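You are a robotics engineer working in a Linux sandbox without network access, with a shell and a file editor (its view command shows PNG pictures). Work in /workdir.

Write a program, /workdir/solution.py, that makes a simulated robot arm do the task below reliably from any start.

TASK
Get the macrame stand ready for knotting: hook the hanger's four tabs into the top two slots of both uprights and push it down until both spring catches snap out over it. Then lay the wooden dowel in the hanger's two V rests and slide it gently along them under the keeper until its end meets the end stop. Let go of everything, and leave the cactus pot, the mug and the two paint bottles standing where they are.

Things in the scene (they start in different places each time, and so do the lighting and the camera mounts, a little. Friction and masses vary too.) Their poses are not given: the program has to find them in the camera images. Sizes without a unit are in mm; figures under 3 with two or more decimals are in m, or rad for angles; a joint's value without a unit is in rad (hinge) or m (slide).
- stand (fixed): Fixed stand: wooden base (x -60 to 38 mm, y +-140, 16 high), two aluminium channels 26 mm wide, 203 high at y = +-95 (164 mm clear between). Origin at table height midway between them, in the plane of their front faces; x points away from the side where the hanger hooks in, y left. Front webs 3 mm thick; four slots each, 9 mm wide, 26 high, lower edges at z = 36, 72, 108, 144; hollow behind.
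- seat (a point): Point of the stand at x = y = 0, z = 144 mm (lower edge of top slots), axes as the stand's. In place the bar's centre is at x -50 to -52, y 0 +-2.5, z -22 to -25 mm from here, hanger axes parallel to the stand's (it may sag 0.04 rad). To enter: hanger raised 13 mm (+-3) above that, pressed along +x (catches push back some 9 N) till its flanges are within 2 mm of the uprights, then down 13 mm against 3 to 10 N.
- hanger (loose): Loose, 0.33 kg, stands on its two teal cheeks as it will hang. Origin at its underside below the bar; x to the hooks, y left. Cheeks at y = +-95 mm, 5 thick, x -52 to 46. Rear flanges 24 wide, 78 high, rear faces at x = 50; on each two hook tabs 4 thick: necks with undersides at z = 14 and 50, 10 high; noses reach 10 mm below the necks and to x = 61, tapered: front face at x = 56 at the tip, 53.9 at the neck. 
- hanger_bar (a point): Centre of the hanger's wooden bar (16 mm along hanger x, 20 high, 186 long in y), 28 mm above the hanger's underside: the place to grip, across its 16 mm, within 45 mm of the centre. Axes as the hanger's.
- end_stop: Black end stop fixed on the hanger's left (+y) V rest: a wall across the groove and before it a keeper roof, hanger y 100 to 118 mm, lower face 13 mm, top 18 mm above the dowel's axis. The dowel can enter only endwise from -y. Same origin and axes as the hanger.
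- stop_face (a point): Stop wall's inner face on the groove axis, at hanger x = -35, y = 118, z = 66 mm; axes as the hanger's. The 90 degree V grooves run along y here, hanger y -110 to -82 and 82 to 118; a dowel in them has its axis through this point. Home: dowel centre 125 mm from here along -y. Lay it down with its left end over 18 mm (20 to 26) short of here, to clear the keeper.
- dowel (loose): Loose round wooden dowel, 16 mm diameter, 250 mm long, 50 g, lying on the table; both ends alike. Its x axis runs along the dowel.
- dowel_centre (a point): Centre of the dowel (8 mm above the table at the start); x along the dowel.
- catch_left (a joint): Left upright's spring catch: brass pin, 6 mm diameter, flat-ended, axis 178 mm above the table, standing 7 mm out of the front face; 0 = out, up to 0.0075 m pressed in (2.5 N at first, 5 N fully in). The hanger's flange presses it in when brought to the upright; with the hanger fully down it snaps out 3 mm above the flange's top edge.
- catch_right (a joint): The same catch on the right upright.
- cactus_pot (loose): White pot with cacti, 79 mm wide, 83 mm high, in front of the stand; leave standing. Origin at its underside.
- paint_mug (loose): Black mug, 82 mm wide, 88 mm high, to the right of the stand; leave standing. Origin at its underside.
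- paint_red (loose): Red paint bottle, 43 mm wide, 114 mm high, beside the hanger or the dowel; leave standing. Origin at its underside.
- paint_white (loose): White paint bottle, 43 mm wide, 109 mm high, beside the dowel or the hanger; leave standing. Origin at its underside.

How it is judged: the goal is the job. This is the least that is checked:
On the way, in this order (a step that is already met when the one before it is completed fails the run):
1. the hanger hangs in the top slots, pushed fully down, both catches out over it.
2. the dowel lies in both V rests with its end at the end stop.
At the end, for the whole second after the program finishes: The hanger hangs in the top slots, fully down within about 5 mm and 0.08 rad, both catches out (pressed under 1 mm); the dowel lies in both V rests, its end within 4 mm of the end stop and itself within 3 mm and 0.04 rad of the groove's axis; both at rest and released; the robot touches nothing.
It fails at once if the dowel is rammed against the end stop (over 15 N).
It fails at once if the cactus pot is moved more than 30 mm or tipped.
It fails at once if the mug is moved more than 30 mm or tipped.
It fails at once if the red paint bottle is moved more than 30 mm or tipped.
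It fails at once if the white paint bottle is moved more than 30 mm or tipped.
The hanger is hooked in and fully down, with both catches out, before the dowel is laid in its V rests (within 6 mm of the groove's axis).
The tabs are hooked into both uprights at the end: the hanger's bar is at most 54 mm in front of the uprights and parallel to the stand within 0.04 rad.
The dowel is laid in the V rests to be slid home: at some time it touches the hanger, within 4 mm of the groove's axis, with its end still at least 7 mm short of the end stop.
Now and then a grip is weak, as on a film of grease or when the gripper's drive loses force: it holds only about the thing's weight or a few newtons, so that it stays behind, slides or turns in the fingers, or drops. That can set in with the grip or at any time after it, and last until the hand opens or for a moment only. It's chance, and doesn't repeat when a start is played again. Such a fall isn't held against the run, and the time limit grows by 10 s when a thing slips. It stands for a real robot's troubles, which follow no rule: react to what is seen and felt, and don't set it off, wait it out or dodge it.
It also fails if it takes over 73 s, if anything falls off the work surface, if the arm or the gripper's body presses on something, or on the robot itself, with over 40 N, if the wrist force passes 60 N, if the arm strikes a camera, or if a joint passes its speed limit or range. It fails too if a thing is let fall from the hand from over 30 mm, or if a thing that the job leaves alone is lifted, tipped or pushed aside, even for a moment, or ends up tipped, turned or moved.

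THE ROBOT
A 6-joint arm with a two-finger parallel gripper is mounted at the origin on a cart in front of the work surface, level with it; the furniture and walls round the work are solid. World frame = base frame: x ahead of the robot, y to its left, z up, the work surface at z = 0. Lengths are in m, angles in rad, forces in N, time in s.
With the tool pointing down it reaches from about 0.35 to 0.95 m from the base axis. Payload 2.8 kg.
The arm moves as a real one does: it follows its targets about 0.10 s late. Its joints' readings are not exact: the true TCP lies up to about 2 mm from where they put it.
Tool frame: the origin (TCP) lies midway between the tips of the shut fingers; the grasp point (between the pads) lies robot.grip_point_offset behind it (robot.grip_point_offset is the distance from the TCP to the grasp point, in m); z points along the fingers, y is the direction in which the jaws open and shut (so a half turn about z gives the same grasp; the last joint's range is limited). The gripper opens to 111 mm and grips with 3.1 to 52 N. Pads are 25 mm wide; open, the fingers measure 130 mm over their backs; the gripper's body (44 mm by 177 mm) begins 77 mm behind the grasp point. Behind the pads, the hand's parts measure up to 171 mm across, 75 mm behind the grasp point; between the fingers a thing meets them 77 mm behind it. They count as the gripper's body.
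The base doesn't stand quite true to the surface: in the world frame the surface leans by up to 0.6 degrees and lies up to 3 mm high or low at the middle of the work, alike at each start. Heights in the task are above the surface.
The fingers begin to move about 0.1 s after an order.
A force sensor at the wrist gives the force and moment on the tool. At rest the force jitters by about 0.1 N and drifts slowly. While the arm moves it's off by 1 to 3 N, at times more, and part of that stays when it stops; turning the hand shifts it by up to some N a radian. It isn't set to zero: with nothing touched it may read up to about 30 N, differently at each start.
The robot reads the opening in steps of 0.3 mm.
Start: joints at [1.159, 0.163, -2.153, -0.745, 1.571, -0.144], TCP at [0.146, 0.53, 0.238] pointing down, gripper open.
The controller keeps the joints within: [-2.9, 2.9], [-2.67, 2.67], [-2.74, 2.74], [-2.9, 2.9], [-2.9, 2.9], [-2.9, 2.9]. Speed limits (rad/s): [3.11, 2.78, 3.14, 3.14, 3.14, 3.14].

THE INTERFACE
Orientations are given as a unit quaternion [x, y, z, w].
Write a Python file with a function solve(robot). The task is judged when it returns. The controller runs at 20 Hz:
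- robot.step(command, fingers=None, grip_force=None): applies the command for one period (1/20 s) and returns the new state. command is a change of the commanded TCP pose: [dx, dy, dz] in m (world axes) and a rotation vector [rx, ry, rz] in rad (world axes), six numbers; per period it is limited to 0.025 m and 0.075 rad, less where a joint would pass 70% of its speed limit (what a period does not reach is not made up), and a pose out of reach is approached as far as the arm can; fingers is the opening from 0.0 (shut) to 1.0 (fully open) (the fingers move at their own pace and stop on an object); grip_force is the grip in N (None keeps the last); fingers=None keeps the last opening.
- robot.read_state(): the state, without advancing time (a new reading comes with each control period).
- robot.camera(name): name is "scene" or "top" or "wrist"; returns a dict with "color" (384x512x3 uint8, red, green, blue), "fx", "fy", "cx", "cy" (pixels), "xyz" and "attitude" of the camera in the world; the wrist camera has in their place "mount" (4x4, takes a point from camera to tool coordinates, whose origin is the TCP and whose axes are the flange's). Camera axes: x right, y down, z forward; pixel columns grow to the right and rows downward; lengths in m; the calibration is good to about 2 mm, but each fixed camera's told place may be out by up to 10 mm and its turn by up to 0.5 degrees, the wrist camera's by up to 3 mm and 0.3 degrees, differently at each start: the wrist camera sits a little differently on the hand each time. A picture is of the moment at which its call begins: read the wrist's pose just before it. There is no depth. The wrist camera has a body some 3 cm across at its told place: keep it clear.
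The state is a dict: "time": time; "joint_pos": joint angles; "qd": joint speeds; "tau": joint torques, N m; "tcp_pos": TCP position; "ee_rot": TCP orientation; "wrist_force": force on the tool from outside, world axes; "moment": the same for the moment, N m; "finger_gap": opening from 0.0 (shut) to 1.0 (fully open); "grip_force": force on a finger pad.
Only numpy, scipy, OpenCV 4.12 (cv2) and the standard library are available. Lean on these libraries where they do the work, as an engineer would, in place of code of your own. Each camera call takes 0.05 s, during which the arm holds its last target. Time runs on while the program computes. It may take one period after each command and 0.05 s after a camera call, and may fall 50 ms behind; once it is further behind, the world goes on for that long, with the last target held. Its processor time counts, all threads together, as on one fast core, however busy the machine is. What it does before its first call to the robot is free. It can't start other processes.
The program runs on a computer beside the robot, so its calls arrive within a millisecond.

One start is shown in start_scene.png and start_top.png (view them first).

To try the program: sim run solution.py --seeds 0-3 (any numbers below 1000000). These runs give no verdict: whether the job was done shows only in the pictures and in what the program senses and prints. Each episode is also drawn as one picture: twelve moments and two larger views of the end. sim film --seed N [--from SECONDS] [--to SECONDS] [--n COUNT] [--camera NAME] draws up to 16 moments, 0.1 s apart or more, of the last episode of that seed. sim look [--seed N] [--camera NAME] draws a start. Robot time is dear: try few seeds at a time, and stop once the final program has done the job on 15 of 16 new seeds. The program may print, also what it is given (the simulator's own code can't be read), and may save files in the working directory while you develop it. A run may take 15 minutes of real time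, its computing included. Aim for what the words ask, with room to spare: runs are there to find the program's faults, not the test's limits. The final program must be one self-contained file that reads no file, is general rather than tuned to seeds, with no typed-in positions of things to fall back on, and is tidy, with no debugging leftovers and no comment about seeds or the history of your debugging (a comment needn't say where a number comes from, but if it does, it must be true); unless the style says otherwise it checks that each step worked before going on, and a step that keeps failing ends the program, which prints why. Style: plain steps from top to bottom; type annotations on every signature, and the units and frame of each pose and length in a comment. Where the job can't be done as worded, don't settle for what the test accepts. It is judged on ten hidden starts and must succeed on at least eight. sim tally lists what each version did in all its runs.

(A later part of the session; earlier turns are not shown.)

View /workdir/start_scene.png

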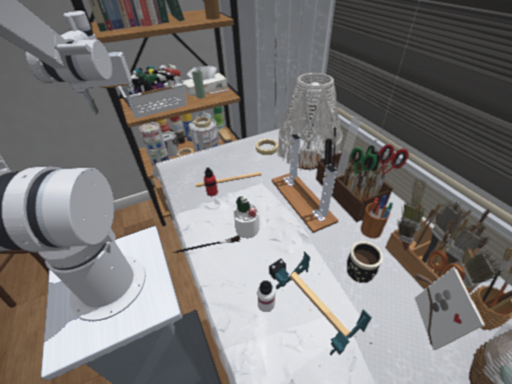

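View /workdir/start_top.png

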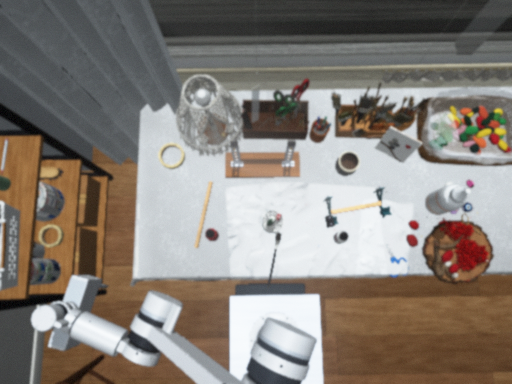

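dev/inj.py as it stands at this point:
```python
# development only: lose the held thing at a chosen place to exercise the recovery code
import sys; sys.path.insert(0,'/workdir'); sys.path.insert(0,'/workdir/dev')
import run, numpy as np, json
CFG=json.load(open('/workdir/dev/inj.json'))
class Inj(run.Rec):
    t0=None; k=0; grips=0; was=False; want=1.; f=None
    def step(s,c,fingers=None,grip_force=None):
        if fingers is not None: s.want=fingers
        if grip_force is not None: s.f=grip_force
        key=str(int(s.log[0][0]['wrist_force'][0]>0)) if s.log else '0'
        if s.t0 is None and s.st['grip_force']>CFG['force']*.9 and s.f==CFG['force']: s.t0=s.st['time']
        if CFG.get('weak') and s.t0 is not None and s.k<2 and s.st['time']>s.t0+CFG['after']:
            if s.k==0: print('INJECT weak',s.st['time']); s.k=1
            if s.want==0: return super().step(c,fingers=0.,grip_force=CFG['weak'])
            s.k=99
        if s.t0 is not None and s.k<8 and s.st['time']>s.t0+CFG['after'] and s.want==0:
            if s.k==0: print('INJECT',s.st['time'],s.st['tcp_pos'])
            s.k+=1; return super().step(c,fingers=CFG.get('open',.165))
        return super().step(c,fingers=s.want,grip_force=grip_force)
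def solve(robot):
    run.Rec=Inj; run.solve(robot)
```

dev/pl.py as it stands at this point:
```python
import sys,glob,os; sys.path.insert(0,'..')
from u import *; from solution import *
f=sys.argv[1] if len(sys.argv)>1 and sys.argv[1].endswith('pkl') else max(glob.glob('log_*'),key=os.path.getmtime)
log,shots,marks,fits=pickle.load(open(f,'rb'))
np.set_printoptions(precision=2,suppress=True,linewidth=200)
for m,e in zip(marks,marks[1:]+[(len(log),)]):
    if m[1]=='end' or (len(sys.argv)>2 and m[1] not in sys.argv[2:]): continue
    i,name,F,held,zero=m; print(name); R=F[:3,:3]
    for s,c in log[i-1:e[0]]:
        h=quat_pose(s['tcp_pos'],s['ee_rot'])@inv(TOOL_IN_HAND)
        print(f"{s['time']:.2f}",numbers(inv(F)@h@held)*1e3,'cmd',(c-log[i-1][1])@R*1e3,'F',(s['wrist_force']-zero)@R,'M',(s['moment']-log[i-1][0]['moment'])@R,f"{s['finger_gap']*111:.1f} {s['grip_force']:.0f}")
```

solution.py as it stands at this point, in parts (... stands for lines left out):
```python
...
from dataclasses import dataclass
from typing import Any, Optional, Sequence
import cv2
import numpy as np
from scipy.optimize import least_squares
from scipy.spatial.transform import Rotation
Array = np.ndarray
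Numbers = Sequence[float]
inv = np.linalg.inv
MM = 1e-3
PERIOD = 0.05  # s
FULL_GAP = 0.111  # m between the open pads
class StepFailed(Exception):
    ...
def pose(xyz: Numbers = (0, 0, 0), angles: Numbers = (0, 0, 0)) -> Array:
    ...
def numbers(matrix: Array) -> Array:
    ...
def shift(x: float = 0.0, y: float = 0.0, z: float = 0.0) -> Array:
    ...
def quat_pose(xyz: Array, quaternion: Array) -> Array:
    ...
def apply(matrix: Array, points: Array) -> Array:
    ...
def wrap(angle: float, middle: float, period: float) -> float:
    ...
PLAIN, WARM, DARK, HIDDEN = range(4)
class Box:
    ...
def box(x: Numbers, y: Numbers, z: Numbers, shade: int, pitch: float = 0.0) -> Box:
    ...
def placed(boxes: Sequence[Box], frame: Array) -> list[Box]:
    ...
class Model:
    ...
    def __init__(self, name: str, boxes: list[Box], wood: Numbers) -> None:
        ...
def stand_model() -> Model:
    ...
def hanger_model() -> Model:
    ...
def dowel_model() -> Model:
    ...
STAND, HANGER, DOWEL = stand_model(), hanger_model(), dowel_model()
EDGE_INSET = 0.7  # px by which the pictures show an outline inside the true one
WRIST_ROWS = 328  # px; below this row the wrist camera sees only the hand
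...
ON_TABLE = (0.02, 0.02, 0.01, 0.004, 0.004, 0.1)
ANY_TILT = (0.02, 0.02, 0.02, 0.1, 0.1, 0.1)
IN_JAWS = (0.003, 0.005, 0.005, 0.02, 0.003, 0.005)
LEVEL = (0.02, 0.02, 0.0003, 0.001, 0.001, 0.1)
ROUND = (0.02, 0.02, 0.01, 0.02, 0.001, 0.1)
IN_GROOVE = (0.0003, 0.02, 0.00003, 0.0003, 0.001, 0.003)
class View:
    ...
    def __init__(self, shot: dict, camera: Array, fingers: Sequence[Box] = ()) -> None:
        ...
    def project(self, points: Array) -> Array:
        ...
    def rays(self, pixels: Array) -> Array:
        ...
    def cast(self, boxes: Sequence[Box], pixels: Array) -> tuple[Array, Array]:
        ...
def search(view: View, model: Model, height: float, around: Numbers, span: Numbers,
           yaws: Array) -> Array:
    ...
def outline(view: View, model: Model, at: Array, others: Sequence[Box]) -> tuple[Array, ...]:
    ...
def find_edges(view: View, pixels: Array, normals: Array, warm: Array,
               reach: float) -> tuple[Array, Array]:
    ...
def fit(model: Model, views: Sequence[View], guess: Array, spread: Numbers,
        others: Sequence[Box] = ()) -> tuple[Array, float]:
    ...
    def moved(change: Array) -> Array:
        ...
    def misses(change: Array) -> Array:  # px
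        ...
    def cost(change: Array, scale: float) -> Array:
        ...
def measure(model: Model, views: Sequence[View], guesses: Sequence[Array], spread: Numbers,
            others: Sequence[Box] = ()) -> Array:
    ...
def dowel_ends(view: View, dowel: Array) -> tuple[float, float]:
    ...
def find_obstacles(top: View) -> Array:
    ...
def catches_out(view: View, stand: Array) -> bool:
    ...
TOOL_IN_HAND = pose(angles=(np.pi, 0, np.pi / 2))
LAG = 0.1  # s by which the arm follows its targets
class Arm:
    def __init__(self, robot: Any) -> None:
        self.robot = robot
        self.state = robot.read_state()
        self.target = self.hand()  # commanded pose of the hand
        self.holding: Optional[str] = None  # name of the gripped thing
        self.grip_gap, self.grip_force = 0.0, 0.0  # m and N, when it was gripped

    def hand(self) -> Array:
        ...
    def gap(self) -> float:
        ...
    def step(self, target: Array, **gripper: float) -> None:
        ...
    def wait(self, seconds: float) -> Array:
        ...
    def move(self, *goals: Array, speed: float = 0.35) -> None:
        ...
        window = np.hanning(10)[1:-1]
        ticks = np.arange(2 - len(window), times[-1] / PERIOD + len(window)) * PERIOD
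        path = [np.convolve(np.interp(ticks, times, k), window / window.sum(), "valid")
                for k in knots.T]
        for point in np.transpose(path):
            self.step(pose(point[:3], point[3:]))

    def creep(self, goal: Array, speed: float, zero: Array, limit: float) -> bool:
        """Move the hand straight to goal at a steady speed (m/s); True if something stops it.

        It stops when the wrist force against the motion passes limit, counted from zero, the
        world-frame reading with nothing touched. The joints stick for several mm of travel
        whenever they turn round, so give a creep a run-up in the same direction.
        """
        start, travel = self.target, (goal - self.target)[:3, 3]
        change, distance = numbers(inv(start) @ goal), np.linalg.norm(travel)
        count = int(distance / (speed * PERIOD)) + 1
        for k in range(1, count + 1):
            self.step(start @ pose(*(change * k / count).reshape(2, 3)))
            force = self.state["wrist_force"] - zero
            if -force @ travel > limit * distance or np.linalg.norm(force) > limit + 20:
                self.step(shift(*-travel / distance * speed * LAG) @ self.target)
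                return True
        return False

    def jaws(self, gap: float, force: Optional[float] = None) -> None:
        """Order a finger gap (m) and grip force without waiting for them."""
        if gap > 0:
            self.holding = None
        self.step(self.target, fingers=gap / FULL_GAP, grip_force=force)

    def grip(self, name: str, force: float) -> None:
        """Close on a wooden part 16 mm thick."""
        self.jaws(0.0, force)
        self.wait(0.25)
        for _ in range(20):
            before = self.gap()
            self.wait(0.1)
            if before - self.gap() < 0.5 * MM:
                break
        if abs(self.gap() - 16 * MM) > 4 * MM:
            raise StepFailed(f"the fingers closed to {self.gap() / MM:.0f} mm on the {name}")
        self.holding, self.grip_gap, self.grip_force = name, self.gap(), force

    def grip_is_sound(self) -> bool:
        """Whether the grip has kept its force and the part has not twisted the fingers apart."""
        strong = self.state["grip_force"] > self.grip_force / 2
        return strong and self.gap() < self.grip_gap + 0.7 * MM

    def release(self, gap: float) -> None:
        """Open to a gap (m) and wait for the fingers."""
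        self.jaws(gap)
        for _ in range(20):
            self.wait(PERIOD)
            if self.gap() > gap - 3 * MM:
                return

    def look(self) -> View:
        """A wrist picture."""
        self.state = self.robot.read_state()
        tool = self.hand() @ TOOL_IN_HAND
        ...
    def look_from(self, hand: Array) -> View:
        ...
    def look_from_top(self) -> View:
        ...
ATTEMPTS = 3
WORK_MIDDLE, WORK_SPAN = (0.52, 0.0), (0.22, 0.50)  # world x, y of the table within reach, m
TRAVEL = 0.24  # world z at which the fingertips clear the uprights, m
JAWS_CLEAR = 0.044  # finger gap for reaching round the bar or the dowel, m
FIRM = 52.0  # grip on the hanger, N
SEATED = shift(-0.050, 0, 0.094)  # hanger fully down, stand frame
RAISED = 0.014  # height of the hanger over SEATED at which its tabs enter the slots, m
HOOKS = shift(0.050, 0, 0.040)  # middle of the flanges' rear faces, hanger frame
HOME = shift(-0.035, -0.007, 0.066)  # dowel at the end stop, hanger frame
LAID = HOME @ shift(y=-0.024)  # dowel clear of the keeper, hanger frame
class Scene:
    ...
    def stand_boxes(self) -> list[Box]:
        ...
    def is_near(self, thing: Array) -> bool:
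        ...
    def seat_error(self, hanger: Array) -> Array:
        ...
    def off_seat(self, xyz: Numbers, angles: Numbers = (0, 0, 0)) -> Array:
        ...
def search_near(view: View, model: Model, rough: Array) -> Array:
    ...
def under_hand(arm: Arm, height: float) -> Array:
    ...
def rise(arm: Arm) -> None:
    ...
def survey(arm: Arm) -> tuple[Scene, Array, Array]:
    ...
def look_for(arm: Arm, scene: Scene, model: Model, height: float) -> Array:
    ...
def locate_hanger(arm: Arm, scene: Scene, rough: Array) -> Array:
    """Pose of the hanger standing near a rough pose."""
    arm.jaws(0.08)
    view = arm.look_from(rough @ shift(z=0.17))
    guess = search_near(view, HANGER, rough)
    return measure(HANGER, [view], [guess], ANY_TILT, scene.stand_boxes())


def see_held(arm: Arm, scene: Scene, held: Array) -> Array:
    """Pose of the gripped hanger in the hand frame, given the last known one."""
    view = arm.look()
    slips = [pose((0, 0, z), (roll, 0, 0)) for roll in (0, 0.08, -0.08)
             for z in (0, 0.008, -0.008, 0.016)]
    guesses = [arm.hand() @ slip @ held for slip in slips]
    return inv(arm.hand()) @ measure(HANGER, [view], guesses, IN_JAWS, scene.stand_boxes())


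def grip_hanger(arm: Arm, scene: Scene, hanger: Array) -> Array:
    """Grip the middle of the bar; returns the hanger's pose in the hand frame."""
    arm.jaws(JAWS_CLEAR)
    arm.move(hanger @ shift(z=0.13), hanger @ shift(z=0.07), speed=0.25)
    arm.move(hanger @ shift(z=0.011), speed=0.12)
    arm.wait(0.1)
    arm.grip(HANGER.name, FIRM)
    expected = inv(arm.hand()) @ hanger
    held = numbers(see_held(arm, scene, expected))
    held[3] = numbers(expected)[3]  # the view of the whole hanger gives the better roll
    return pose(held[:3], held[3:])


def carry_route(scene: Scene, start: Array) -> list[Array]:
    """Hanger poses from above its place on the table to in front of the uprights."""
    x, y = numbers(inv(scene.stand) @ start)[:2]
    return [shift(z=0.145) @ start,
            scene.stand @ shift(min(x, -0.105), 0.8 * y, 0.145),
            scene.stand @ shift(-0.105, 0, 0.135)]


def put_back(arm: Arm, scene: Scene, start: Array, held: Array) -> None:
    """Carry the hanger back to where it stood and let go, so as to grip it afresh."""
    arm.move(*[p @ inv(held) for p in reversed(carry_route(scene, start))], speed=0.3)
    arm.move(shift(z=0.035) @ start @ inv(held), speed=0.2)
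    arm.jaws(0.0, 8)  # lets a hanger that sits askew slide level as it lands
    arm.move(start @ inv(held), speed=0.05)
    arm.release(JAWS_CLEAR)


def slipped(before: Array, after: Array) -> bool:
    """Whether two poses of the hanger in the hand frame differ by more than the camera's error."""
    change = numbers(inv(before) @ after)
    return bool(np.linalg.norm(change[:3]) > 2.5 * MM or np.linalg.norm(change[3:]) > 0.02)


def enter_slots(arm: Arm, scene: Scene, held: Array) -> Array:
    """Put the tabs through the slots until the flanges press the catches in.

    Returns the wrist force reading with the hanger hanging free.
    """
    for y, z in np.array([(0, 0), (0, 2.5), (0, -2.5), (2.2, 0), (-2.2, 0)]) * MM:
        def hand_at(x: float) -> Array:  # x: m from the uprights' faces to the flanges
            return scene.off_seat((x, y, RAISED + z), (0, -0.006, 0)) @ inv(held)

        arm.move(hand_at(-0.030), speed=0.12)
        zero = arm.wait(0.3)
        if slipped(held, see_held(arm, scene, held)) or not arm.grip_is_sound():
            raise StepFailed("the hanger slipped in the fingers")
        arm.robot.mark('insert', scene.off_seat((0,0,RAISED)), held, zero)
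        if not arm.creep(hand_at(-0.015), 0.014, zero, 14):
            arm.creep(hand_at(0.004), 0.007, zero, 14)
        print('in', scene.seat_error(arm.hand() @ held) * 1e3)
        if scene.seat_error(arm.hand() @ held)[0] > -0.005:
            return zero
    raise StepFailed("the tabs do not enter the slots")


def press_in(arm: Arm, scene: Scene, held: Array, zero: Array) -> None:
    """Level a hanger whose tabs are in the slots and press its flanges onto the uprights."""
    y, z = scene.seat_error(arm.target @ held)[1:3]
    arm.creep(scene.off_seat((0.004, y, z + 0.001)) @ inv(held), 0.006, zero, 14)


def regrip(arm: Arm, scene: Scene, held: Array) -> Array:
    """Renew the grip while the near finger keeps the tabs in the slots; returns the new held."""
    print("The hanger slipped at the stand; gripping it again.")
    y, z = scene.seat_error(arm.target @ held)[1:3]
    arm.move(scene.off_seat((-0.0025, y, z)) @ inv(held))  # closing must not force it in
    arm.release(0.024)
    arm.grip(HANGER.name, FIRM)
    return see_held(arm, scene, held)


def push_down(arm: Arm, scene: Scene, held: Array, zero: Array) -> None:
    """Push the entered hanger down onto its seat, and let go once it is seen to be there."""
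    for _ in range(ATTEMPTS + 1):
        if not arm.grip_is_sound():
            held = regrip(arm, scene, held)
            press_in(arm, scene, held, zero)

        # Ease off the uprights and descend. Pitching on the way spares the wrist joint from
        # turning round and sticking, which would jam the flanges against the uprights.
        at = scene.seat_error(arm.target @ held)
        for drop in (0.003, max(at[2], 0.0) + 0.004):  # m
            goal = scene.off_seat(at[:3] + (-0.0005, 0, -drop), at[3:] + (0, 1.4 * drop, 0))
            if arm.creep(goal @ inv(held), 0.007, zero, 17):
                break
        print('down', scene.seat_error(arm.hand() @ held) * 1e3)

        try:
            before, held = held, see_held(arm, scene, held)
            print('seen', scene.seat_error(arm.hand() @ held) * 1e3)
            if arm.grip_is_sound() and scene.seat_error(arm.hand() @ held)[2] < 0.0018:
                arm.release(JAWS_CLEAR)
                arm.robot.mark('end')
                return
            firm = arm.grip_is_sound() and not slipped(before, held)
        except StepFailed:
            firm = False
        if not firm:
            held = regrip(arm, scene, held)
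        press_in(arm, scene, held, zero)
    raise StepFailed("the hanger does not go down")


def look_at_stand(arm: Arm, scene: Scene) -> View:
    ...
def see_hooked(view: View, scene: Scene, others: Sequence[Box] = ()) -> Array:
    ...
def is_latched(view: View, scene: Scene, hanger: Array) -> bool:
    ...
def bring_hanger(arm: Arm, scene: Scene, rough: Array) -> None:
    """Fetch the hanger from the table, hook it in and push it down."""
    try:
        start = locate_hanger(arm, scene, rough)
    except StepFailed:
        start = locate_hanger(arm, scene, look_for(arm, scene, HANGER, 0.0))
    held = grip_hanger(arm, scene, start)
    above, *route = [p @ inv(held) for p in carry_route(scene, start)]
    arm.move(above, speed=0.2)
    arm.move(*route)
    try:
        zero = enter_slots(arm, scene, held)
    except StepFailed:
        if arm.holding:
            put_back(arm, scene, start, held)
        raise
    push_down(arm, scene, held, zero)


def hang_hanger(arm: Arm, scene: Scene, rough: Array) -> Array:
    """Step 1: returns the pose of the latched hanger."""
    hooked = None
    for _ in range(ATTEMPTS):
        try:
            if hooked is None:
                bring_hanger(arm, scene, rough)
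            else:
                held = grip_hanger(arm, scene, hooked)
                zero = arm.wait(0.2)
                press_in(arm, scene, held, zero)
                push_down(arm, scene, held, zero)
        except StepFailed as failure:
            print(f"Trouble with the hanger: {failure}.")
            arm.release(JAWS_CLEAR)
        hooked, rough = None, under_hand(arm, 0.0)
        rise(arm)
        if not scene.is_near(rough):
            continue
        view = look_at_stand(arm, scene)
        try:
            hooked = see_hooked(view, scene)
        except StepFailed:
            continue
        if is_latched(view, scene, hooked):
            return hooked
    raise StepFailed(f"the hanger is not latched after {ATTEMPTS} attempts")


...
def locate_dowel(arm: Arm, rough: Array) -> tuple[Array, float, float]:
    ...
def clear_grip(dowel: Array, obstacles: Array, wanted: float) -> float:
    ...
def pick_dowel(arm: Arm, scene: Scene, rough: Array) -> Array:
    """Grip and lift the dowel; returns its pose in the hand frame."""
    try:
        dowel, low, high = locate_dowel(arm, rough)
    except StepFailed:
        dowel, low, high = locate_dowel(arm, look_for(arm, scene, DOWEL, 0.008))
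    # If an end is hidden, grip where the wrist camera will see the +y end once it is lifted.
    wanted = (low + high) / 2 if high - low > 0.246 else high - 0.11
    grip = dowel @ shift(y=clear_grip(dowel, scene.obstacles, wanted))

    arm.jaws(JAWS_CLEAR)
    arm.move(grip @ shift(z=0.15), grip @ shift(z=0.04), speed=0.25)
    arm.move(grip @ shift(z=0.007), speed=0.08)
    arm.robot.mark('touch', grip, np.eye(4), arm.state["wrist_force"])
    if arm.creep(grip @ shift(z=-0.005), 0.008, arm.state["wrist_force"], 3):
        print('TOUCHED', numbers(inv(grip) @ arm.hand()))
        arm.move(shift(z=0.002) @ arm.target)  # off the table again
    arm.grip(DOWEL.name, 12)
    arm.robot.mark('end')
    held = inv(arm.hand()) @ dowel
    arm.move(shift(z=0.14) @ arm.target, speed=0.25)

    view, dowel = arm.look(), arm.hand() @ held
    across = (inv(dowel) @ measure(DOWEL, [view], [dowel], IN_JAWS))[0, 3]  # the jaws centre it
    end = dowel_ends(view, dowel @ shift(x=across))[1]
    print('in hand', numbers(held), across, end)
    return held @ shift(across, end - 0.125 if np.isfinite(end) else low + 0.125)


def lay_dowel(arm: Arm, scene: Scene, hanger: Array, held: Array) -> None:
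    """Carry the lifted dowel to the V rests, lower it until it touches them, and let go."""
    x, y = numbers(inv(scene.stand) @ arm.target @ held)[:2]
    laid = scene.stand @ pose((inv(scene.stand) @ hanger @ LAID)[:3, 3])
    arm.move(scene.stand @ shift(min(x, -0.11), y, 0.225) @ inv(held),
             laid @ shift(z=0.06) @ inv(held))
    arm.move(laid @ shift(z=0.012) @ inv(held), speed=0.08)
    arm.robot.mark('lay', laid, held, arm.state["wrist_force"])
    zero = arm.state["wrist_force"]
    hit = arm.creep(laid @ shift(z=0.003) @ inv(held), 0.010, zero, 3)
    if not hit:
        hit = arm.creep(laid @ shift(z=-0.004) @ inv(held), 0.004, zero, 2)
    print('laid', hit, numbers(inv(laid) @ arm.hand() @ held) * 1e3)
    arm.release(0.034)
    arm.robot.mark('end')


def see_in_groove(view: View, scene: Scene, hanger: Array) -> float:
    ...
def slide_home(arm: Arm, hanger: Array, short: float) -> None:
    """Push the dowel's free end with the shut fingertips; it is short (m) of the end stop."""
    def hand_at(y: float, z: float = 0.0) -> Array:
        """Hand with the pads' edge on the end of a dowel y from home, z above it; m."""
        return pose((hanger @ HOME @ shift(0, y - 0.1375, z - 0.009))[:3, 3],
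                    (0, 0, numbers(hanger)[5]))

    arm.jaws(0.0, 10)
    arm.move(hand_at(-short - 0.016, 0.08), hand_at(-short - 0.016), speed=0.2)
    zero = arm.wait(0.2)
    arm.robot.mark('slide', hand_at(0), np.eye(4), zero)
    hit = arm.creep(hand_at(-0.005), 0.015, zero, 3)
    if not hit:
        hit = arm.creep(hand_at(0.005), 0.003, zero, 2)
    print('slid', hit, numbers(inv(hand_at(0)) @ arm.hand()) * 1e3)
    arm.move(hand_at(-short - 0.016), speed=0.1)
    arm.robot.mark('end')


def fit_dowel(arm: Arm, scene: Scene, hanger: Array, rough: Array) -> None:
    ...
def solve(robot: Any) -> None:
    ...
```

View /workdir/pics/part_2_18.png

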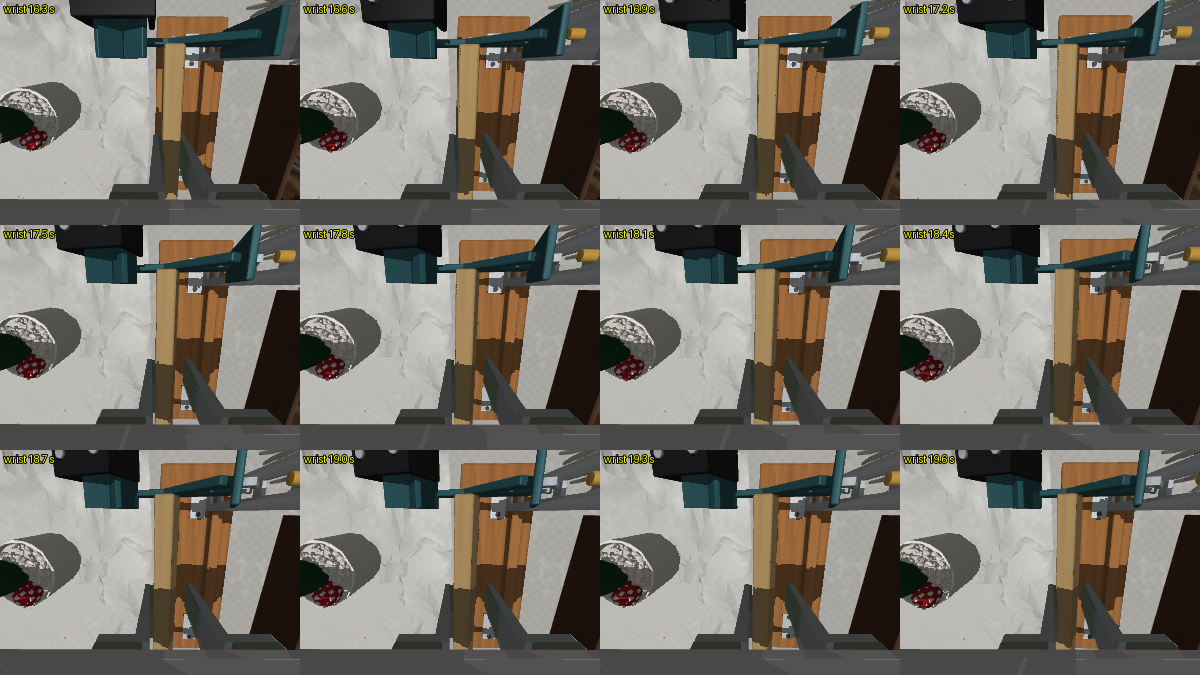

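```bash
cd /workdir; python3 - <<'E'
import re
s=open('solution.py').read()
def rep(a,b):
    global s
    assert s.count(a)==1,(s.count(a),a); s=s.replace(a,b)
a=s.index("    def wait("); b=s.index("    def move(")
s=s[:a]+'''    def wait(self, seconds: float) -> None:
        for _ in range(round(seconds / PERIOD)):
            self.step(self.target)

    def tare(self) -> None:
        """Hold still for a moment and take the wrist force as that of touching nothing."""
        readings = []
        for _ in range(3):
            self.wait(PERIOD)
            readings.append(self.state["wrist_force"])
        self.zero = np.mean(readings, axis=0)

    def force(self) -> Array:
        """Contact force on the hand, world frame."""
        return self.state["wrist_force"] - self.zero

'''+s[b:]
rep('''        self.holding: Optional''','''        self.zero = self.state["wrist_force"]  # reading with nothing touched, world frame
        self.holding: Optional''')
a=s.index("    def creep("); b=s.index("    def jaws(")
s=s[:a]+'''    def creep(self, goal: Array, speed: float, limit: float) -> bool:
        """Move the hand straight to goal at a steady speed (m/s); True if it stops on the way.

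        It stops when the force against the motion passes limit, or when a sound grip gives.
        The joints stick for several mm of travel whenever they turn round, so a creep that
        must be exact needs a run-up in the same direction.
        """
        start, travel = self.target, (goal - self.target)[:3, 3]
        change, distance = numbers(inv(start) @ goal), np.linalg.norm(travel)
        count, was_sound = int(distance / (speed * PERIOD)) + 1, self.grip_is_sound()
        for k in range(1, count + 1):
            self.step(start @ pose(*(change * k / count).reshape(2, 3)))
            blocked = -self.force() @ travel > limit * distance
            jammed = np.linalg.norm(self.force()) > limit + 20
            if blocked or jammed or (was_sound and not self.grip_is_sound()):
                self.step(shift(*-travel / distance * speed * LAG) @ self.target)
                return True
        return False

'''+s[b:]
a=s.index("    def grip("); b=s.index("    def release(")
s=s[:a]+'''    def grip(self, name: str, force: float) -> None:
        """Close on a wooden part and build up the force, unless that jams it against something."""
        self.jaws(0.0, min(force, 16))
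        self.wait(0.2)
        for _ in range(20):
            before = self.gap()
            self.wait(PERIOD)
            if before - self.gap() < 0.5 * MM:
                break
        self.holding, self.grip_force = name, force
        for stage in np.arange(25, force + 1, 9):
            if np.linalg.norm(self.force()) > 25:
                raise StepFailed(f"the {name} jams as the fingers close")
            self.jaws(0.0, stage)
            self.wait(PERIOD)
        self.wait(0.1)
        if self.gap() > WOOD + 4 * MM:
            raise StepFailed(f"the fingers close only to {self.gap() / MM:.0f} mm on the {name}")

    def grip_is_sound(self) -> bool:
        """Whether a part is held with the force ordered and has not twisted the fingers apart."""
        strong = self.state["grip_force"] > self.grip_force / 2
        return bool(self.holding) and strong and self.gap() < WOOD + 0.4 * MM

'''+s[b:]
rep("self.grip_gap, self.grip_force = 0.0, 0.0  # m and N, when it was gripped","self.grip_force = 0.0  # ordered for it")
rep("LAG = 0.1 ","WOOD = 0.016  # thickness of the bar and of the dowel, m\nLAG = 0.1 ")
s=s.replace(", zero: Array)",")").replace(", held, zero)\n",", held)\n").replace(", zero, ",", ")
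s=re.sub(r"arm\.robot\.mark\('(\w+)', (.*), (held|np\.eye\(4\))(, zero|, arm.state\[\"wrist_force\"\])?\)",r"arm.robot.mark('\1', \2, \3, arm.zero)",s)
rep('''held: Array) -> Array:
    """Put the tabs through the slots until the flanges press the catches in.

    Returns the wrist force reading with the hanger hanging free.
    """''','''held: Array) -> None:
    """Put the tabs through the slots until the flanges press the catches in."""''')
rep("        zero = arm.wait(0.3)\n","        arm.wait(0.15)\n        arm.tare()\n")
rep("            return zero\n","            return\n")
rep('''    y, z = scene.seat_error(arm.target @ held)[1:3]
    arm.move(scene.off_seat((-0.0025, y, z)) @ inv(held))  # closing must not force it in
    arm.release(0.024)
''','''    arm.release(arm.gap() + 0.005)
''')
rep("if self.gap() > gap - 3 * MM:","if self.gap() > gap - 2 * MM:")
rep('''        zero = enter_slots(arm, scene, held)
    except StepFailed:
        if arm.holding:
            put_back(arm, scene, start, held)
        raise
    push_down(arm, scene, held)
''','''        enter_slots(arm, scene, held)
        push_down(arm, scene, held)
    except StepFailed:
        if arm.holding and back_out(arm, scene, held):
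            put_back(arm, scene, start, held)
        raise
''')
rep('''def put_back(''','''def back_out(arm: Arm, scene: Scene, held: Array) -> bool:
    """Draw the hanger clear of the uprights; False if its hooks hold it there."""
    travel = scene.seat_error(arm.target @ held)[0] + 0.02  # m
    return travel <= 0 or not arm.creep(arm.target @ shift(x=-travel), 0.02, 12)


def put_back(''')
rep("                zero = arm.wait(0.2)\n","")
rep("    arm.wait(0.1)\n    arm.grip(HANGER.name, FIRM)\n","    arm.tare()\n    arm.grip(HANGER.name, FIRM)\n")
rep('''    arm.robot.mark('touch',''','''    arm.tare()
    arm.robot.mark('touch',''')
rep('''0.008, arm.state["wrist_force"], 3)''','0.008, 3)')
rep('''    zero = arm.state["wrist_force"]\n''','')
rep('''    arm.robot.mark('lay',''','''    arm.tare()
    arm.robot.mark('lay',''')
rep("    zero = arm.wait(0.2)\n","    arm.wait(0.1)\n    arm.tare()\n")
# push_down
a=s.index("        try:\n            before, held = held"); b=s.index('    raise StepFailed("the hanger does not go down")')
s=s[:a]+'''        if not arm.grip_is_sound():
            continue
        before, held = held, see_held(arm, scene, held)
        print('seen', scene.seat_error(arm.hand() @ held) * 1e3)
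        if scene.seat_error(arm.hand() @ held)[2] < 0.0018:
            arm.release(JAWS_CLEAR)
            arm.robot.mark('end')
            return
        if slipped(before, held):
            held = regrip(arm, scene, held)
        press_in(arm, scene, held)
'''+s[b:]
open('solution.py','w').write(s)
E
grep -n "zero" solution.py; echo '{"force":52,"after":6.2,"weak":11}' > dev/inj.json; sim run dev/inj.py --seeds 14 | grep -v "fit "; echo '{"force":52,"after":7.3,"weak":6}' > dev/inj.json; sim run dev/inj.py --seeds 18 | grep -v "fit "
```

```text
217:        inside = cv2.fillConvexPoly(np.zeros(warm.shape, np.uint8), np.int32(area + half)[:, ::-1], 1)
254:    profile = np.zeros((len(pixels), len(steps)))
287:    change = np.zeros(6)
324:    breaks = np.flatnonzero(~seen | (tint < 0.5 * np.median(tint[seed - 60:seed + 60])))
333:    rows, columns = np.nonzero(cv2.morphologyEx(dark, cv2.MORPH_OPEN, np.ones((3, 3), np.uint8)))
363:        self.zero = self.state["wrist_force"]  # reading with nothing touched, world frame
394:        self.zero = np.mean(readings, axis=0)
398:        return self.state["wrist_force"] - self.zero
647:        arm.robot.mark('insert', scene.off_seat((0,0,RAISED)), held, arm.zero)
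813:    arm.robot.mark('touch', grip, np.eye(4), arm.zero)
837:    arm.robot.mark('lay', laid, held, arm.zero)
868:    arm.robot.mark('slide', hand_at(0), np.eye(4), arm.zero)
seed 14: ran (63.81 s, 0.56 s of it while the program computed)
  peaks (forces smoothed over 0.04 s; joint_speed as a share of its limit): {'wrist_N': 38.68, 'joint_speed': 0.38}
  printed:
    /workdir/dev/log_10313_21048.pkl
    INJECT weak 15.9
    in [-6.5932  0.3715 13.8375  1.986  -4.0717 -0.3733]
    Trouble with the hanger: the hanger slipped in the fingers.
    in [-1.5028  0.5436 13.5272  2.0466 -2.8226 -0.3889]
    down [-1.9448  0.5556 11.7735  2.1489  0.0295 -0.3813]
    seen [-2.8068  0.1659 12.5791  4.6395 -2.7273 -0.1517]
    down [-2.1339 -0.0442 -0.9152  2.4437 15.586   0.5662]
    seen [-2.0169 -0.0588 -0.8008 -0.7763 14.0028  0.3292]
    latched? [ -1.4316   0.3366   1.4864  -2.5565 -30.7047  -1.0493]
    dowel [ 0.4274  0.2505  0.0138  0.0163 -0.      1.4223] -0.12449999999999994 0.12500000000000028 0.24950000000000022
    in hand [-0.0004 -0.0003  0.0046 -0.002   0.      0.    ] -5.073504622926661e-05 inf
    laid True [ 0.1819  0.2903  1.2891  1.4972 -0.4686  0.0688]
    groove -0.738526314959298 -23.70445907497152 0.0006265330998802081
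    slid True [ 0.1582  0.06    0.6835  0.9735 -0.3034 -0.2666]
    latched? [ -1.3447   0.5349   1.4146  -4.5632 -34.1767  -1.7545]
    groove -0.6817613333542916 0.8001225967002451 -0.0001496558089070672
    Done: the hanger is latched and the dowel lies at the end stop.
seed 14 drawn, picture: /workdir/pics/film_30_14.png
1 run
seed 18: ran (36.81 s, 0.66 s of it while the program computed)
  peaks (forces smoothed over 0.04 s; joint_speed as a share of its limit): {'wrist_N': 33.72, 'joint_speed': 0.38}
  printed:
    /workdir/dev/log_91079_21159.pkl
    in [-1.9617  0.4728 13.0916  2.1608 -1.838  -0.1533]
    INJECT weak 16.825
    down [-2.4664  0.5299 10.937   2.6372  1.7139 -0.1547]
    The hanger slipped at the stand; gripping it again.
    Trouble with the hanger: the hanger jams as the fingers close.
    Trouble with the hanger: the hanger is not in view.
    Trouble with the hanger: the hanger is not in view.
    Stopped: the hanger is not latched after 3 attempts.
seed 18 drawn, picture: /workdir/pics/film_31_18.png
1 run
```

```bash
cd /workdir/dev; python3 pl.py log_91079_21159.pkl insert | sed -n '62,125p' | cut -c1-150; python3 pl.py log_10313_21048.pkl insert | awk '$1>33.8 && $1<36.2' | cut -c1-150; cd ..; sim film --seed 18 --from 16.7 --to 21 --n 12 --camera wrist
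```

View /workdir/pics/part_3_18.png

```text
16.23 [-2.91  0.53 -0.29  2.   -4.3   0.07] cmd [28.13  0.   -0.  ] F [-8.46 -0.23  2.33] M [-0.04  1.12 -0.04] 15.7 52
16.27 [-2.6   0.53 -0.32  2.01 -4.21  0.16] cmd [28.47  0.   -0.  ] F [-8.68 -0.43  2.5 ] M [-0.03  1.18 -0.04] 15.7 52
16.32 [-2.29  0.53 -0.34  2.01 -4.13  0.24] cmd [28.82  0.   -0.  ] F [-9.09 -0.3   2.22] M [-0.04  1.2  -0.05] 15.7 52
16.38 [-1.98  0.54 -0.38  2.05 -4.02 -0.31] cmd [29.16  0.   -0.  ] F [-9.32 -0.59  2.1 ] M [ 0.    1.22 -0.03] 15.7 52
16.43 [-1.69  0.55 -0.41  2.05 -3.9  -0.22] cmd [29.51  0.   -0.  ] F [-11.94  -0.01   3.71] M [ 0.02  1.72 -0.05] 15.7 52
16.48 [-1.8   0.56 -0.74  2.07 -2.73 -0.16] cmd [29.85  0.   -0.  ] F [-16.38  -1.17   6.07] M [-0.19  2.6  -0.01] 15.7 52
16.52 [-1.89  0.57 -1.    2.16 -1.84 -0.15] cmd [29.15  0.   -0.  ] F [-19.95  -1.25   8.46] M [-0.18  3.32 -0.01] 15.7 52
16.57 [-1.92  0.57 -1.08  2.19 -1.63 -0.16] cmd [29.09  0.   -0.31] F [-19.44  -1.29   8.29] M [-0.22  3.21 -0.02] 16.0 52
16.62 [-1.93  0.56 -1.08  2.14 -1.62 -0.15] cmd [29.02  0.   -0.62] F [-19.34  -0.71   7.92] M [-0.07  3.14 -0.01] 16.0 52
16.68 [-1.93  0.56 -1.08  2.09 -1.61 -0.14] cmd [28.95  0.   -0.93] F [-19.24  -0.4    8.15] M [ 0.    3.12 -0.01] 16.0 52
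16.73 [-1.93  0.56 -1.08  2.09 -1.61 -0.14] cmd [28.88  0.   -1.24] F [-19.24  -0.34   8.23] M [ 0.01  3.14 -0.  ] 16.0 52
16.77 [-2.01  0.56 -1.3   2.11 -1.22 -0.15] cmd [28.81  0.   -1.55] F [-21.02  -0.44   9.1 ] M [-0.04  3.45 -0.02] 16.0 52
16.82 [-2.13  0.58 -1.69  2.24 -0.55 -0.15] cmd [28.74  0.   -1.86] F [-21.24   0.01  10.04] M [ 0.03  3.5  -0.03] 16.0 52
16.88 [-2.3   0.63 -2.3   2.49  0.5  -0.14] cmd [28.67  0.   -2.17] F [-11.25  -0.45  -0.62] M [ 0.01  2.12 -0.01] 17.6 6
16.93 [-2.53  0.64 -2.98  2.64  1.71 -0.15] cmd [28.83  0.   -1.49] F [-12.21  -0.52  -0.71] M [-0.09  2.16 -0.01] 17.8 6
16.98 [-2.71  0.66 -3.36  2.74  2.56 -0.17] cmd [28.83  0.   -1.49] F [-12.21  -0.73  -0.5 ] M [-0.14  2.16 -0.01] 18.1 6
17.02 [-2.97  0.68 -3.6   2.85  3.62 -0.18] cmd [28.83  0.   -1.49] F [-12.46  -1.49  -0.46] M [-0.27  2.2   0.  ] 17.8 6
17.07 [-2.91  0.74 -3.57  3.07  3.46 -0.16] cmd [28.83  0.   -1.49] F [-4.78 -0.19 -1.58] M [ 0.02  0.74 -0.01] 20.2 2
17.12 [-2.37  0.67 -3.17  2.95  2.42 -0.16] cmd [28.83  0.   -1.49] F [-3.22  0.39  0.75] M [ 0.13  0.57 -0.  ] 22.0 2
17.18 [-1.81  0.62 -2.77  2.86  1.38 -0.13] cmd [28.83  0.   -1.49] F [-3.77  1.2   1.94] M [ 0.31  0.69 -0.01] 22.5 2
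17.23 [-1.64  0.59 -2.66  2.8   1.08 -0.13] cmd [28.83  0.   -1.49] F [-3.33  1.59  1.76] M [ 0.27  0.63 -0.01] 22.8 2
17.27 [-2.08  0.59 -2.98  2.68  2.2  -0.13] cmd [28.83  0.   -1.49] F [-33.34   2.5   12.63] M [ 0.51  6.2  -0.03] 21.0 16
17.32 [-2.15  0.58 -3.04  2.65  2.62 -0.14] cmd [28.83  0.   -1.49] F [-32.27   3.4   13.6 ] M [ 0.64  6.08 -0.05] 20.7 16
17.38 [-2.15  0.58 -3.04  2.64  2.63 -0.13] cmd [28.83  0.   -1.49] F [-32.02   3.26  13.62] M [ 0.63  6.07 -0.03] 20.7 16
17.43 [-2.15  0.58 -3.04  2.65  2.62 -0.12] cmd [28.83  0.   -1.49] F [-32.03   3.36  13.91] M [ 0.63  6.08 -0.03] 20.7 16
17.48 [-2.15  0.58 -3.04  2.65  2.62 -0.13] cmd [27.83 -0.   -1.49] F [-31.96   3.42  13.76] M [ 0.63  6.07 -0.05] 20.7 16
17.52 [-2.15  0.58 -3.04  2.64  2.62 -0.13] cmd [29.83  0.   -1.49] F [-32.07   3.27  13.84] M [ 0.63  6.08 -0.06] 20.7 16
17.57 [-2.15  0.58 -3.04  2.64  2.62 -0.13] cmd [29.83  0.   -1.49] F [-32.11   3.42  13.68] M [ 0.63  6.09 -0.04] 20.7 16
17.62 [-2.15  0.58 -3.04  2.65  2.62 -0.13] cmd [29.83  0.   -1.49] F [-32.09   3.25  13.82] M [ 0.63  6.08 -0.06] 20.7 16
17.68 [-1.45  0.48 -2.54  2.56  1.11 -0.15] cmd [29.83  0.   -1.49] F [-1.95  0.4   2.34] M [ 0.1   0.32 -0.  ] 23.3 1
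17.73 [-0.34  0.31 -1.76  2.23 -0.91 -0.14] cmd [29.83  0.   -1.49] F [-2.05  0.03  1.95] M [ 0.06  0.39 -0.01] 28.3 1
17.77 [ 0.02  0.26 -1.5   2.13 -1.57 -0.5 ] cmd [29.83  0.   -1.49] F [-2.09  0.36  2.39] M [ 0.06  0.37 -0.03] 34.1 1
17.82 [ 0.23  0.24 -1.35  2.09 -1.99 -0.76] cmd [29.83  0.   -1.49] F [-0.25  0.08  3.51] M [ 0.07  0.01 -0.02] 39.8 0
17.88 [ 0.45  0.2  -1.2   2.03 -2.38 -0.76] cmd [29.83  0.   -1.49] F [0.16 0.08 3.55] M [ 0.05  0.01 -0.  ] 42.5 0
17.93 [ 0.54  0.19 -1.14  2.   -2.53 -0.76] cmd [29.83  0.01 -1.16] F [-0.2   0.22  3.46] M [ 0.05  0.02 -0.  ] 43.5 0
17.98 [ 0.55  0.19 -1.13  2.   -2.54 -0.76] cmd [29.81  0.02  0.31] F [-0.04 -0.06  3.48] M [ 0.06  0.02 -0.01] 43.8 0
18.02 [ 0.55  0.19 -1.13  2.   -2.54 -0.76] cmd [29.77  0.05  3.86] F [0.01 0.05 3.21] M [ 0.07  0.02 -0.02] 44.0 0
18.07 [ 0.09  0.26 -1.15  2.35 -0.27 -0.78] cmd [29.71  0.11 10.11] F [ 0.34 -0.01  3.04] M [ 0.04 -0.   -0.01] 44.0 0
18.12 [-1.16  0.46  0.1   3.28  5.65 -0.82] cmd [29.62  0.18 19.06] F [0.12 0.27 3.  ] M [ 0.05 -0.    0.01] 44.0 0
18.18 [-2.03  0.63  4.7   3.91  9.72 -0.85] cmd [29.5   0.28 30.08] F [0.48 0.27 2.76] M [ 0.07  0.01 -0.01] 44.0 0
18.23 [-2.17  0.71 12.98  4.07 10.74 -0.85] cmd [29.38  0.39 42.26] F [-0.56 -0.28  3.46] M [ 0.06  0.01 -0.  ] 44.0 0
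18.27 [-1.81  0.97 24.28  3.87  9.48 -0.43] cmd [29.25  0.5  54.76] F [-1.14 -1.1   2.58] M [ 0.07  0.01 -0.01] 44.0 0
18.32 [-1.18  1.25 37.55  3.41  6.58  0.07] cmd [29.12  0.61 67.25] F [-0.18 -0.27  2.78] M [ 0.07 -0.01  0.  ] 44.0 0
18.38 [-0.54  1.42 51.61  2.87  3.13  0.39] cmd [28.99  0.72 79.58] F [-0.31 -0.24  2.86] M [0.06 0.01 0.01] 44.0 0
18.43 [-0.09  1.54 65.53  2.41  0.16  0.56] cmd [28.87  0.82 91.13] F [-0.47 -0.36  2.84] M [ 0.07  0.01 -0.01] 44.0 0
18.48 [ 0.17  1.63 78.77  2.05 -2.13  0.64] cmd [ 28.77   0.9  101.03] F [0.54 0.11 3.26] M [ 0.06 -0.   -0.  ] 44.0 0
18.52 [ 0.38  1.7  90.91  1.72 -4.2   0.68] cmd [ 28.69   0.97 108.52] F [0.27 0.2  3.86] M [0.06 0.01 0.01] 44.0 0
18.57 [  0.6    1.76 101.41   1.39  -6.39   0.72] cmd [ 28.64   1.01 113.31] F [-0.39 -0.44  3.95] M [0.05 0.01 0.01] 44.0 0
18.62 [  0.8    1.79 109.57   1.07  -8.42   0.75] cmd [ 28.62   1.03 115.74] F [ 0.35 -0.09  4.4 ] M [0.05 0.02 0.01] 44.0 0
18.68 [  0.87   1.83 114.91   0.89  -9.58   0.78] cmd [ 28.61   1.04 116.6 ] F [ 0.15 -0.17  4.18] M [ 0.07 -0.01  0.  ] 44.0 0
18.73 [  0.58   1.88 117.28   1.01  -8.78   0.76] cmd [ 28.61   1.04 116.74] F [-0.04 -0.27  3.89] M [0.06 0.02 0.  ] 44.0 0
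18.77 [ -0.01   1.97 117.32   1.42  -6.18   0.74] cmd [ 28.61   1.04 116.74] F [-0.46  0.03  3.6 ] M [ 0.06  0.02 -0.01] 44.0 0
18.82 [ -0.59   2.05 116.78   1.78  -3.78   0.71] cmd [ 28.44   0.93 117.15] F [-0.02 -0.05  3.48] M [0.06 0.02 0.02] 44.0 0
18.88 [ -0.92   2.11 116.49   2.    -2.43   0.71] cmd [ 27.68   0.43 119.  ] F [-0.12  0.12  3.2 ] M [ 0.06  0.02 -0.01] 46.7 0
18.93 [ -1.69   2.22 115.91   2.46   0.53   0.68] cmd [ 25.87  -0.76 123.36] F [0.08 0.06 2.78] M [ 0.05 -0.01 -0.  ] 51.6 0
18.98 [ -3.47   2.49 115.97   3.23   5.54   0.65] cmd [ 22.95  -2.68 130.43] F [0.35 0.51 2.21] M [ 0.06 -0.   -0.01] 57.4 0
19.02 [ -5.87   2.57 118.78   2.94   9.78   2.2 ] cmd [ 19.35  -5.05 139.16] F [0.25 1.12 2.09] M [ 0.12 -0.   -0.02] 63.4 0
19.07 [ -8.63   1.86 125.04   2.9   11.07   3.76] cmd [ 15.82  -7.37 147.69] F [0.61 0.24 2.35] M [ 0.08 -0.01 -0.03] 69.5 0
19.12 [-11.5    0.09 134.01   2.05   9.27   3.68] cmd [ 13.09  -9.17 154.29] F [ 0.51 -0.52  2.55] M [0.07 0.01 0.01] 75.5 0
19.18 [-14.01  -2.04 144.07   0.74   4.6    2.9 ] cmd [ 11.52 -10.2  158.1 ] F [ 0.4  -0.29  4.07] M [ 0.05  0.04 -0.02] 81.8 0
19.23 [-15.82  -3.89 153.16  -0.68  -1.46   1.91] cmd [ 10.9  -10.61 159.59] F [0.25 0.07 2.84] M [ 0.04  0.05 -0.01] 87.0 0
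19.27 [-16.95  -5.28 159.5   -1.73  -6.44   1.37] cmd [ 10.77 -10.69 159.9 ] F [0.5  0.14 3.83] M [0.06 0.04 0.01] 88.9 0
19.32 [-17.66  -6.35 162.35  -2.16  -8.27   0.52] cmd [ 10.77 -10.69 159.9 ] F [-0.03 -0.15  4.2 ] M [ 0.05  0.02 -0.  ] 89.6 0
19.38 [-18.27  -7.16 162.28  -1.9   -6.57  -0.41] cmd [ 10.77 -10.69 159.9 ] F [-0.18 -0.23  2.89] M [ 0.06  0.02 -0.  ] 89.9 0
33.85 [-1.92  0.68 -2.36  2.3   0.56 -0.4 ] cmd [28.67  0.   -2.49] F [-19.9   -0.04   9.29] M [-0.02  3.23 -0.09] 16.0 52
33.90 [-1.92  0.69 -2.35  2.3   0.56 -0.39] cmd [28.6  0.  -2.8] F [-20.05  -0.17   9.51] M [-0.02  3.23 -0.08] 16.0 52
33.95 [-1.93  0.68 -2.39  2.3   0.61 -0.4 ] cmd [28.53  0.   -3.11] F [-20.93  -0.14  10.8 ] M [-0.03  3.41 -0.07] 16.0 52
34.00 [-2.01  0.69 -2.64  2.31  1.03 -0.39] cmd [28.46  0.   -3.42] F [-25.06  -0.03  16.05] M [-0.01  4.09 -0.08] 16.0 52
34.05 [-2.03  0.69 -2.93  2.38  1.43 -0.41] cmd [28.39  0.   -3.73] F [-18.41   0.29  12.45] M [ 0.04  2.92 -0.07] 16.0 52
34.10 [-2.1   0.68 -3.31  2.38  1.99 -0.42] cmd [28.33  0.   -4.04] F [-8.28 -0.25  5.52] M [-0.1   0.95 -0.06] 16.0 52
34.15 [-2.27  0.69 -3.82  2.45  2.86 -0.4 ] cmd [28.26  0.   -4.35] F [-7.98 -0.16  5.33] M [-0.05  0.91 -0.01] 16.0 52
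34.20 [-2.42  0.69 -4.31  2.49  3.69 -0.41] cmd [28.19  0.   -4.66] F [-7.92  0.08  4.93] M [-0.04  0.88 -0.02] 16.0 52
34.25 [-2.55  0.69 -4.74  2.52  4.4  -0.42] cmd [28.17  0.   -5.01] F [-7.73 -0.16  4.97] M [-0.06  0.88 -0.03] 16.0 52
34.30 [-2.67  0.7  -5.12  2.57  5.05 -0.42] cmd [28.16  0.   -5.36] F [-7.9   0.44  4.83] M [-0.02  0.88 -0.01] 16.0 52
34.35 [-2.7   0.7  -5.45  2.59  5.56 -0.42] cmd [28.14  0.   -5.7 ] F [-8.23  0.01  4.78] M [-0.02  0.9   0.  ] 16.0 52
34.40 [-2.37  0.69 -5.52  2.59  5.38 -0.42] cmd [28.13  0.   -6.05] F [-7.24  0.03  5.37] M [-0.    0.89 -0.01] 16.0 52
34.45 [-2.21  0.68 -5.72  2.6   5.54 -0.42] cmd [28.12  0.   -6.39] F [-7.99  0.31  5.73] M [-0.    0.93 -0.03] 16.0 52
34.50 [-2.21  0.68 -6.05  2.63  6.02 -0.43] cmd [28.1   0.   -6.74] F [-8.12  0.25  5.72] M [ 0.02  0.92 -0.02] 16.0 52
34.55 [-2.25  0.67 -6.41  2.65  6.57 -0.43] cmd [28.09  0.   -7.09] F [-8.09  0.14  5.21] M [ 0.01  0.89 -0.  ] 16.0 52
34.60 [-2.28  0.67 -6.76  2.67  7.1  -0.43] cmd [28.07  0.   -7.43] F [-7.95 -0.23  4.94] M [-0.03  0.92  0.01] 16.0 52
34.65 [-2.3   0.67 -7.11  2.69  7.62 -0.43] cmd [28.06  0.   -7.78] F [-7.98  0.08  5.1 ] M [-0.03  0.91 -0.  ] 16.0 52
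34.70 [-2.31  0.67 -7.45  2.71  8.11 -0.44] cmd [28.04  0.   -8.13] F [-7.96 -0.32  5.43] M [-0.05  0.88 -0.02] 16.0 52
34.75 [-2.32  0.66 -7.79  2.72  8.61 -0.45] cmd [28.03  0.   -8.47] F [-7.73 -0.41  5.09] M [-0.06  0.88 -0.02] 16.0 52
34.80 [-2.34  0.66 -8.13  2.78  9.11 -0.45] cmd [28.01  0.   -8.82] F [-8.11 -0.27  5.36] M [ 0.01  0.88 -0.01] 16.0 52
34.85 [-2.36  0.66 -8.47  2.79  9.62 -0.45] cmd [28.    0.   -9.16] F [-7.88 -0.02  5.18] M [0.01 0.89 0.01] 16.0 52
34.90 [-2.37  0.65 -8.81  2.81 10.11 -0.46] cmd [27.98  0.   -9.51] F [-7.89 -0.1   5.2 ] M [-0.04  0.89 -0.01] 16.0 52
34.95 [-2.39  0.65 -9.16  2.82 10.63 -0.47] cmd [27.97  0.   -9.86] F [-7.94 -0.07  5.18] M [-0.06  0.86 -0.  ] 16.0 52
35.00 [-2.41  0.65 -9.51  2.87 11.14 -0.47] cmd [ 27.96   0.   -10.2 ] F [-8.09 -0.11  5.03] M [-0.01  0.88  0.  ] 16.0 52
35.05 [-2.41  0.64 -9.83  2.88 11.6  -0.48] cmd [ 27.94   0.   -10.55] F [-8.    0.23  5.07] M [-0.04  0.86 -0.03] 16.0 52
35.10 [ -2.42   0.65 -10.17   2.93  12.1   -0.47] cmd [ 27.93   0.   -10.89] F [-8.08  0.33  5.38] M [0.03 0.86 0.02] 16.0 52
35.15 [ -2.43   0.65 -10.51   2.95  12.6   -0.47] cmd [ 27.91   0.   -11.24] F [-8.18  0.05  5.26] M [0.02 0.87 0.01] 16.0 52
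35.20 [ -2.49   0.63 -10.92   2.96  13.27  -0.4 ] cmd [ 27.9    0.   -11.59] F [-1.88 -0.54 -1.09] M [-0.08  0.17  0.27] 15.7 52
35.25 [ -2.29   0.63 -11.2    3.    13.48  -0.49] cmd [ 27.88   0.   -11.93] F [ 0.12  0.13 -0.15] M [ 0.   -0.01  0.01] 15.7 52
35.30 [ -2.16   0.58 -11.53   2.83  13.83  -0.49] cmd [ 27.87   0.   -12.28] F [ 0.3   0.19 -0.21] M [ 0.02 -0.03 -0.01] 15.7 52
35.35 [ -2.18   0.38 -11.92   2.05  14.45  -0.5 ] cmd [ 27.85   0.   -12.63] F [ 0.16 -0.02  0.07] M [-0.01 -0.03  0.02] 15.7 52
35.40 [ -2.26   0.37 -12.33   2.07  15.1   -0.5 ] cmd [ 27.84   0.   -12.97] F [ 0.13 -0.06  0.08] M [-0.01 -0.03  0.02] 15.7 52
35.45 [ -2.34   0.37 -12.71   2.1   15.7   -0.51] cmd [ 27.82   0.   -13.32] F [ 0.05 -0.42  0.03] M [-0.   -0.03  0.01] 15.7 52
35.50 [ -2.38   0.37 -13.06   2.12  16.22  -0.52] cmd [ 27.81   0.   -13.66] F [-0.01 -0.06  0.35] M [-0.01 -0.03  0.02] 15.7 52
35.55 [ -2.37   0.29 -13.35   1.82  16.65  -0.51] cmd [ 27.8    0.   -14.01] F [-0.23  0.42  1.3 ] M [-0.03 -0.01 -0.01] 15.7 52
35.60 [ -2.34   0.22 -13.61   1.55  16.98  -0.52] cmd [ 27.78   0.   -14.36] F [-0.97  0.67  2.78] M [-0.03  0.03 -0.  ] 15.7 52
35.65 [ -2.24   0.21 -13.81   1.57  17.16  -0.53] cmd [ 27.77   0.   -14.7 ] F [-2.41  0.41  5.33] M [-0.04  0.24 -0.01] 15.7 52
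35.70 [ -2.17   0.23 -13.98   1.08  17.33  -0.29] cmd [ 27.75   0.   -15.05] F [-3.45 -1.03  7.56] M [-0.24  0.32 -0.02] 15.7 52
35.75 [ -2.1    0.25 -14.15   0.26  17.51   0.08] cmd [ 27.74   0.   -15.39] F [-4.65 -1.99  9.2 ] M [-0.49  0.42 -0.05] 16.0 52
35.80 [ -2.03   0.28 -14.33   0.02  17.71   0.23] cmd [ 27.72   0.   -15.74] F [-6.99 -2.55 12.44] M [-0.53  0.76 -0.08] 16.0 52
35.85 [ -2.     0.3  -14.52   0.03  17.93   0.26] cmd [ 27.71   0.   -16.09] F [-10.86  -2.01  16.92] M [-0.48  1.39 -0.11] 16.0 52
35.90 [ -1.99   0.32 -14.69  -0.02  18.15   0.3 ] cmd [ 27.69   0.   -16.43] F [-16.35  -2.53  23.01] M [-0.56  2.37 -0.12] 16.0 52
35.95 [ -2.01   0.33 -14.81  -0.05  18.34   0.33] cmd [ 27.72   0.   -15.73] F [-19.71  -3.08  27.18] M [-0.6   3.05 -0.1 ] 16.0 52
36.05 [ -2.01   0.32 -14.82  -0.27  18.36   0.41] cmd [ 27.72   0.   -15.73] F [-21.21  -3.02  27.11] M [-0.62  3.29 -0.13] 16.0 52
36.10 [ -2.01   0.32 -14.81  -0.27  18.36   0.41] cmd [ 27.72   0.   -15.73] F [-21.31  -3.    27.18] M [-0.62  3.32 -0.14] 16.0 52
36.15 [ -1.99   0.42 -14.92   0.09  18.52   0.5 ] cmd [ 27.72   0.   -15.73] F [0.41 0.11 4.59] M [ 0.05 -0.03 -0.02] 18.6 0
picture: /workdir/pics/part_3_18.png
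```

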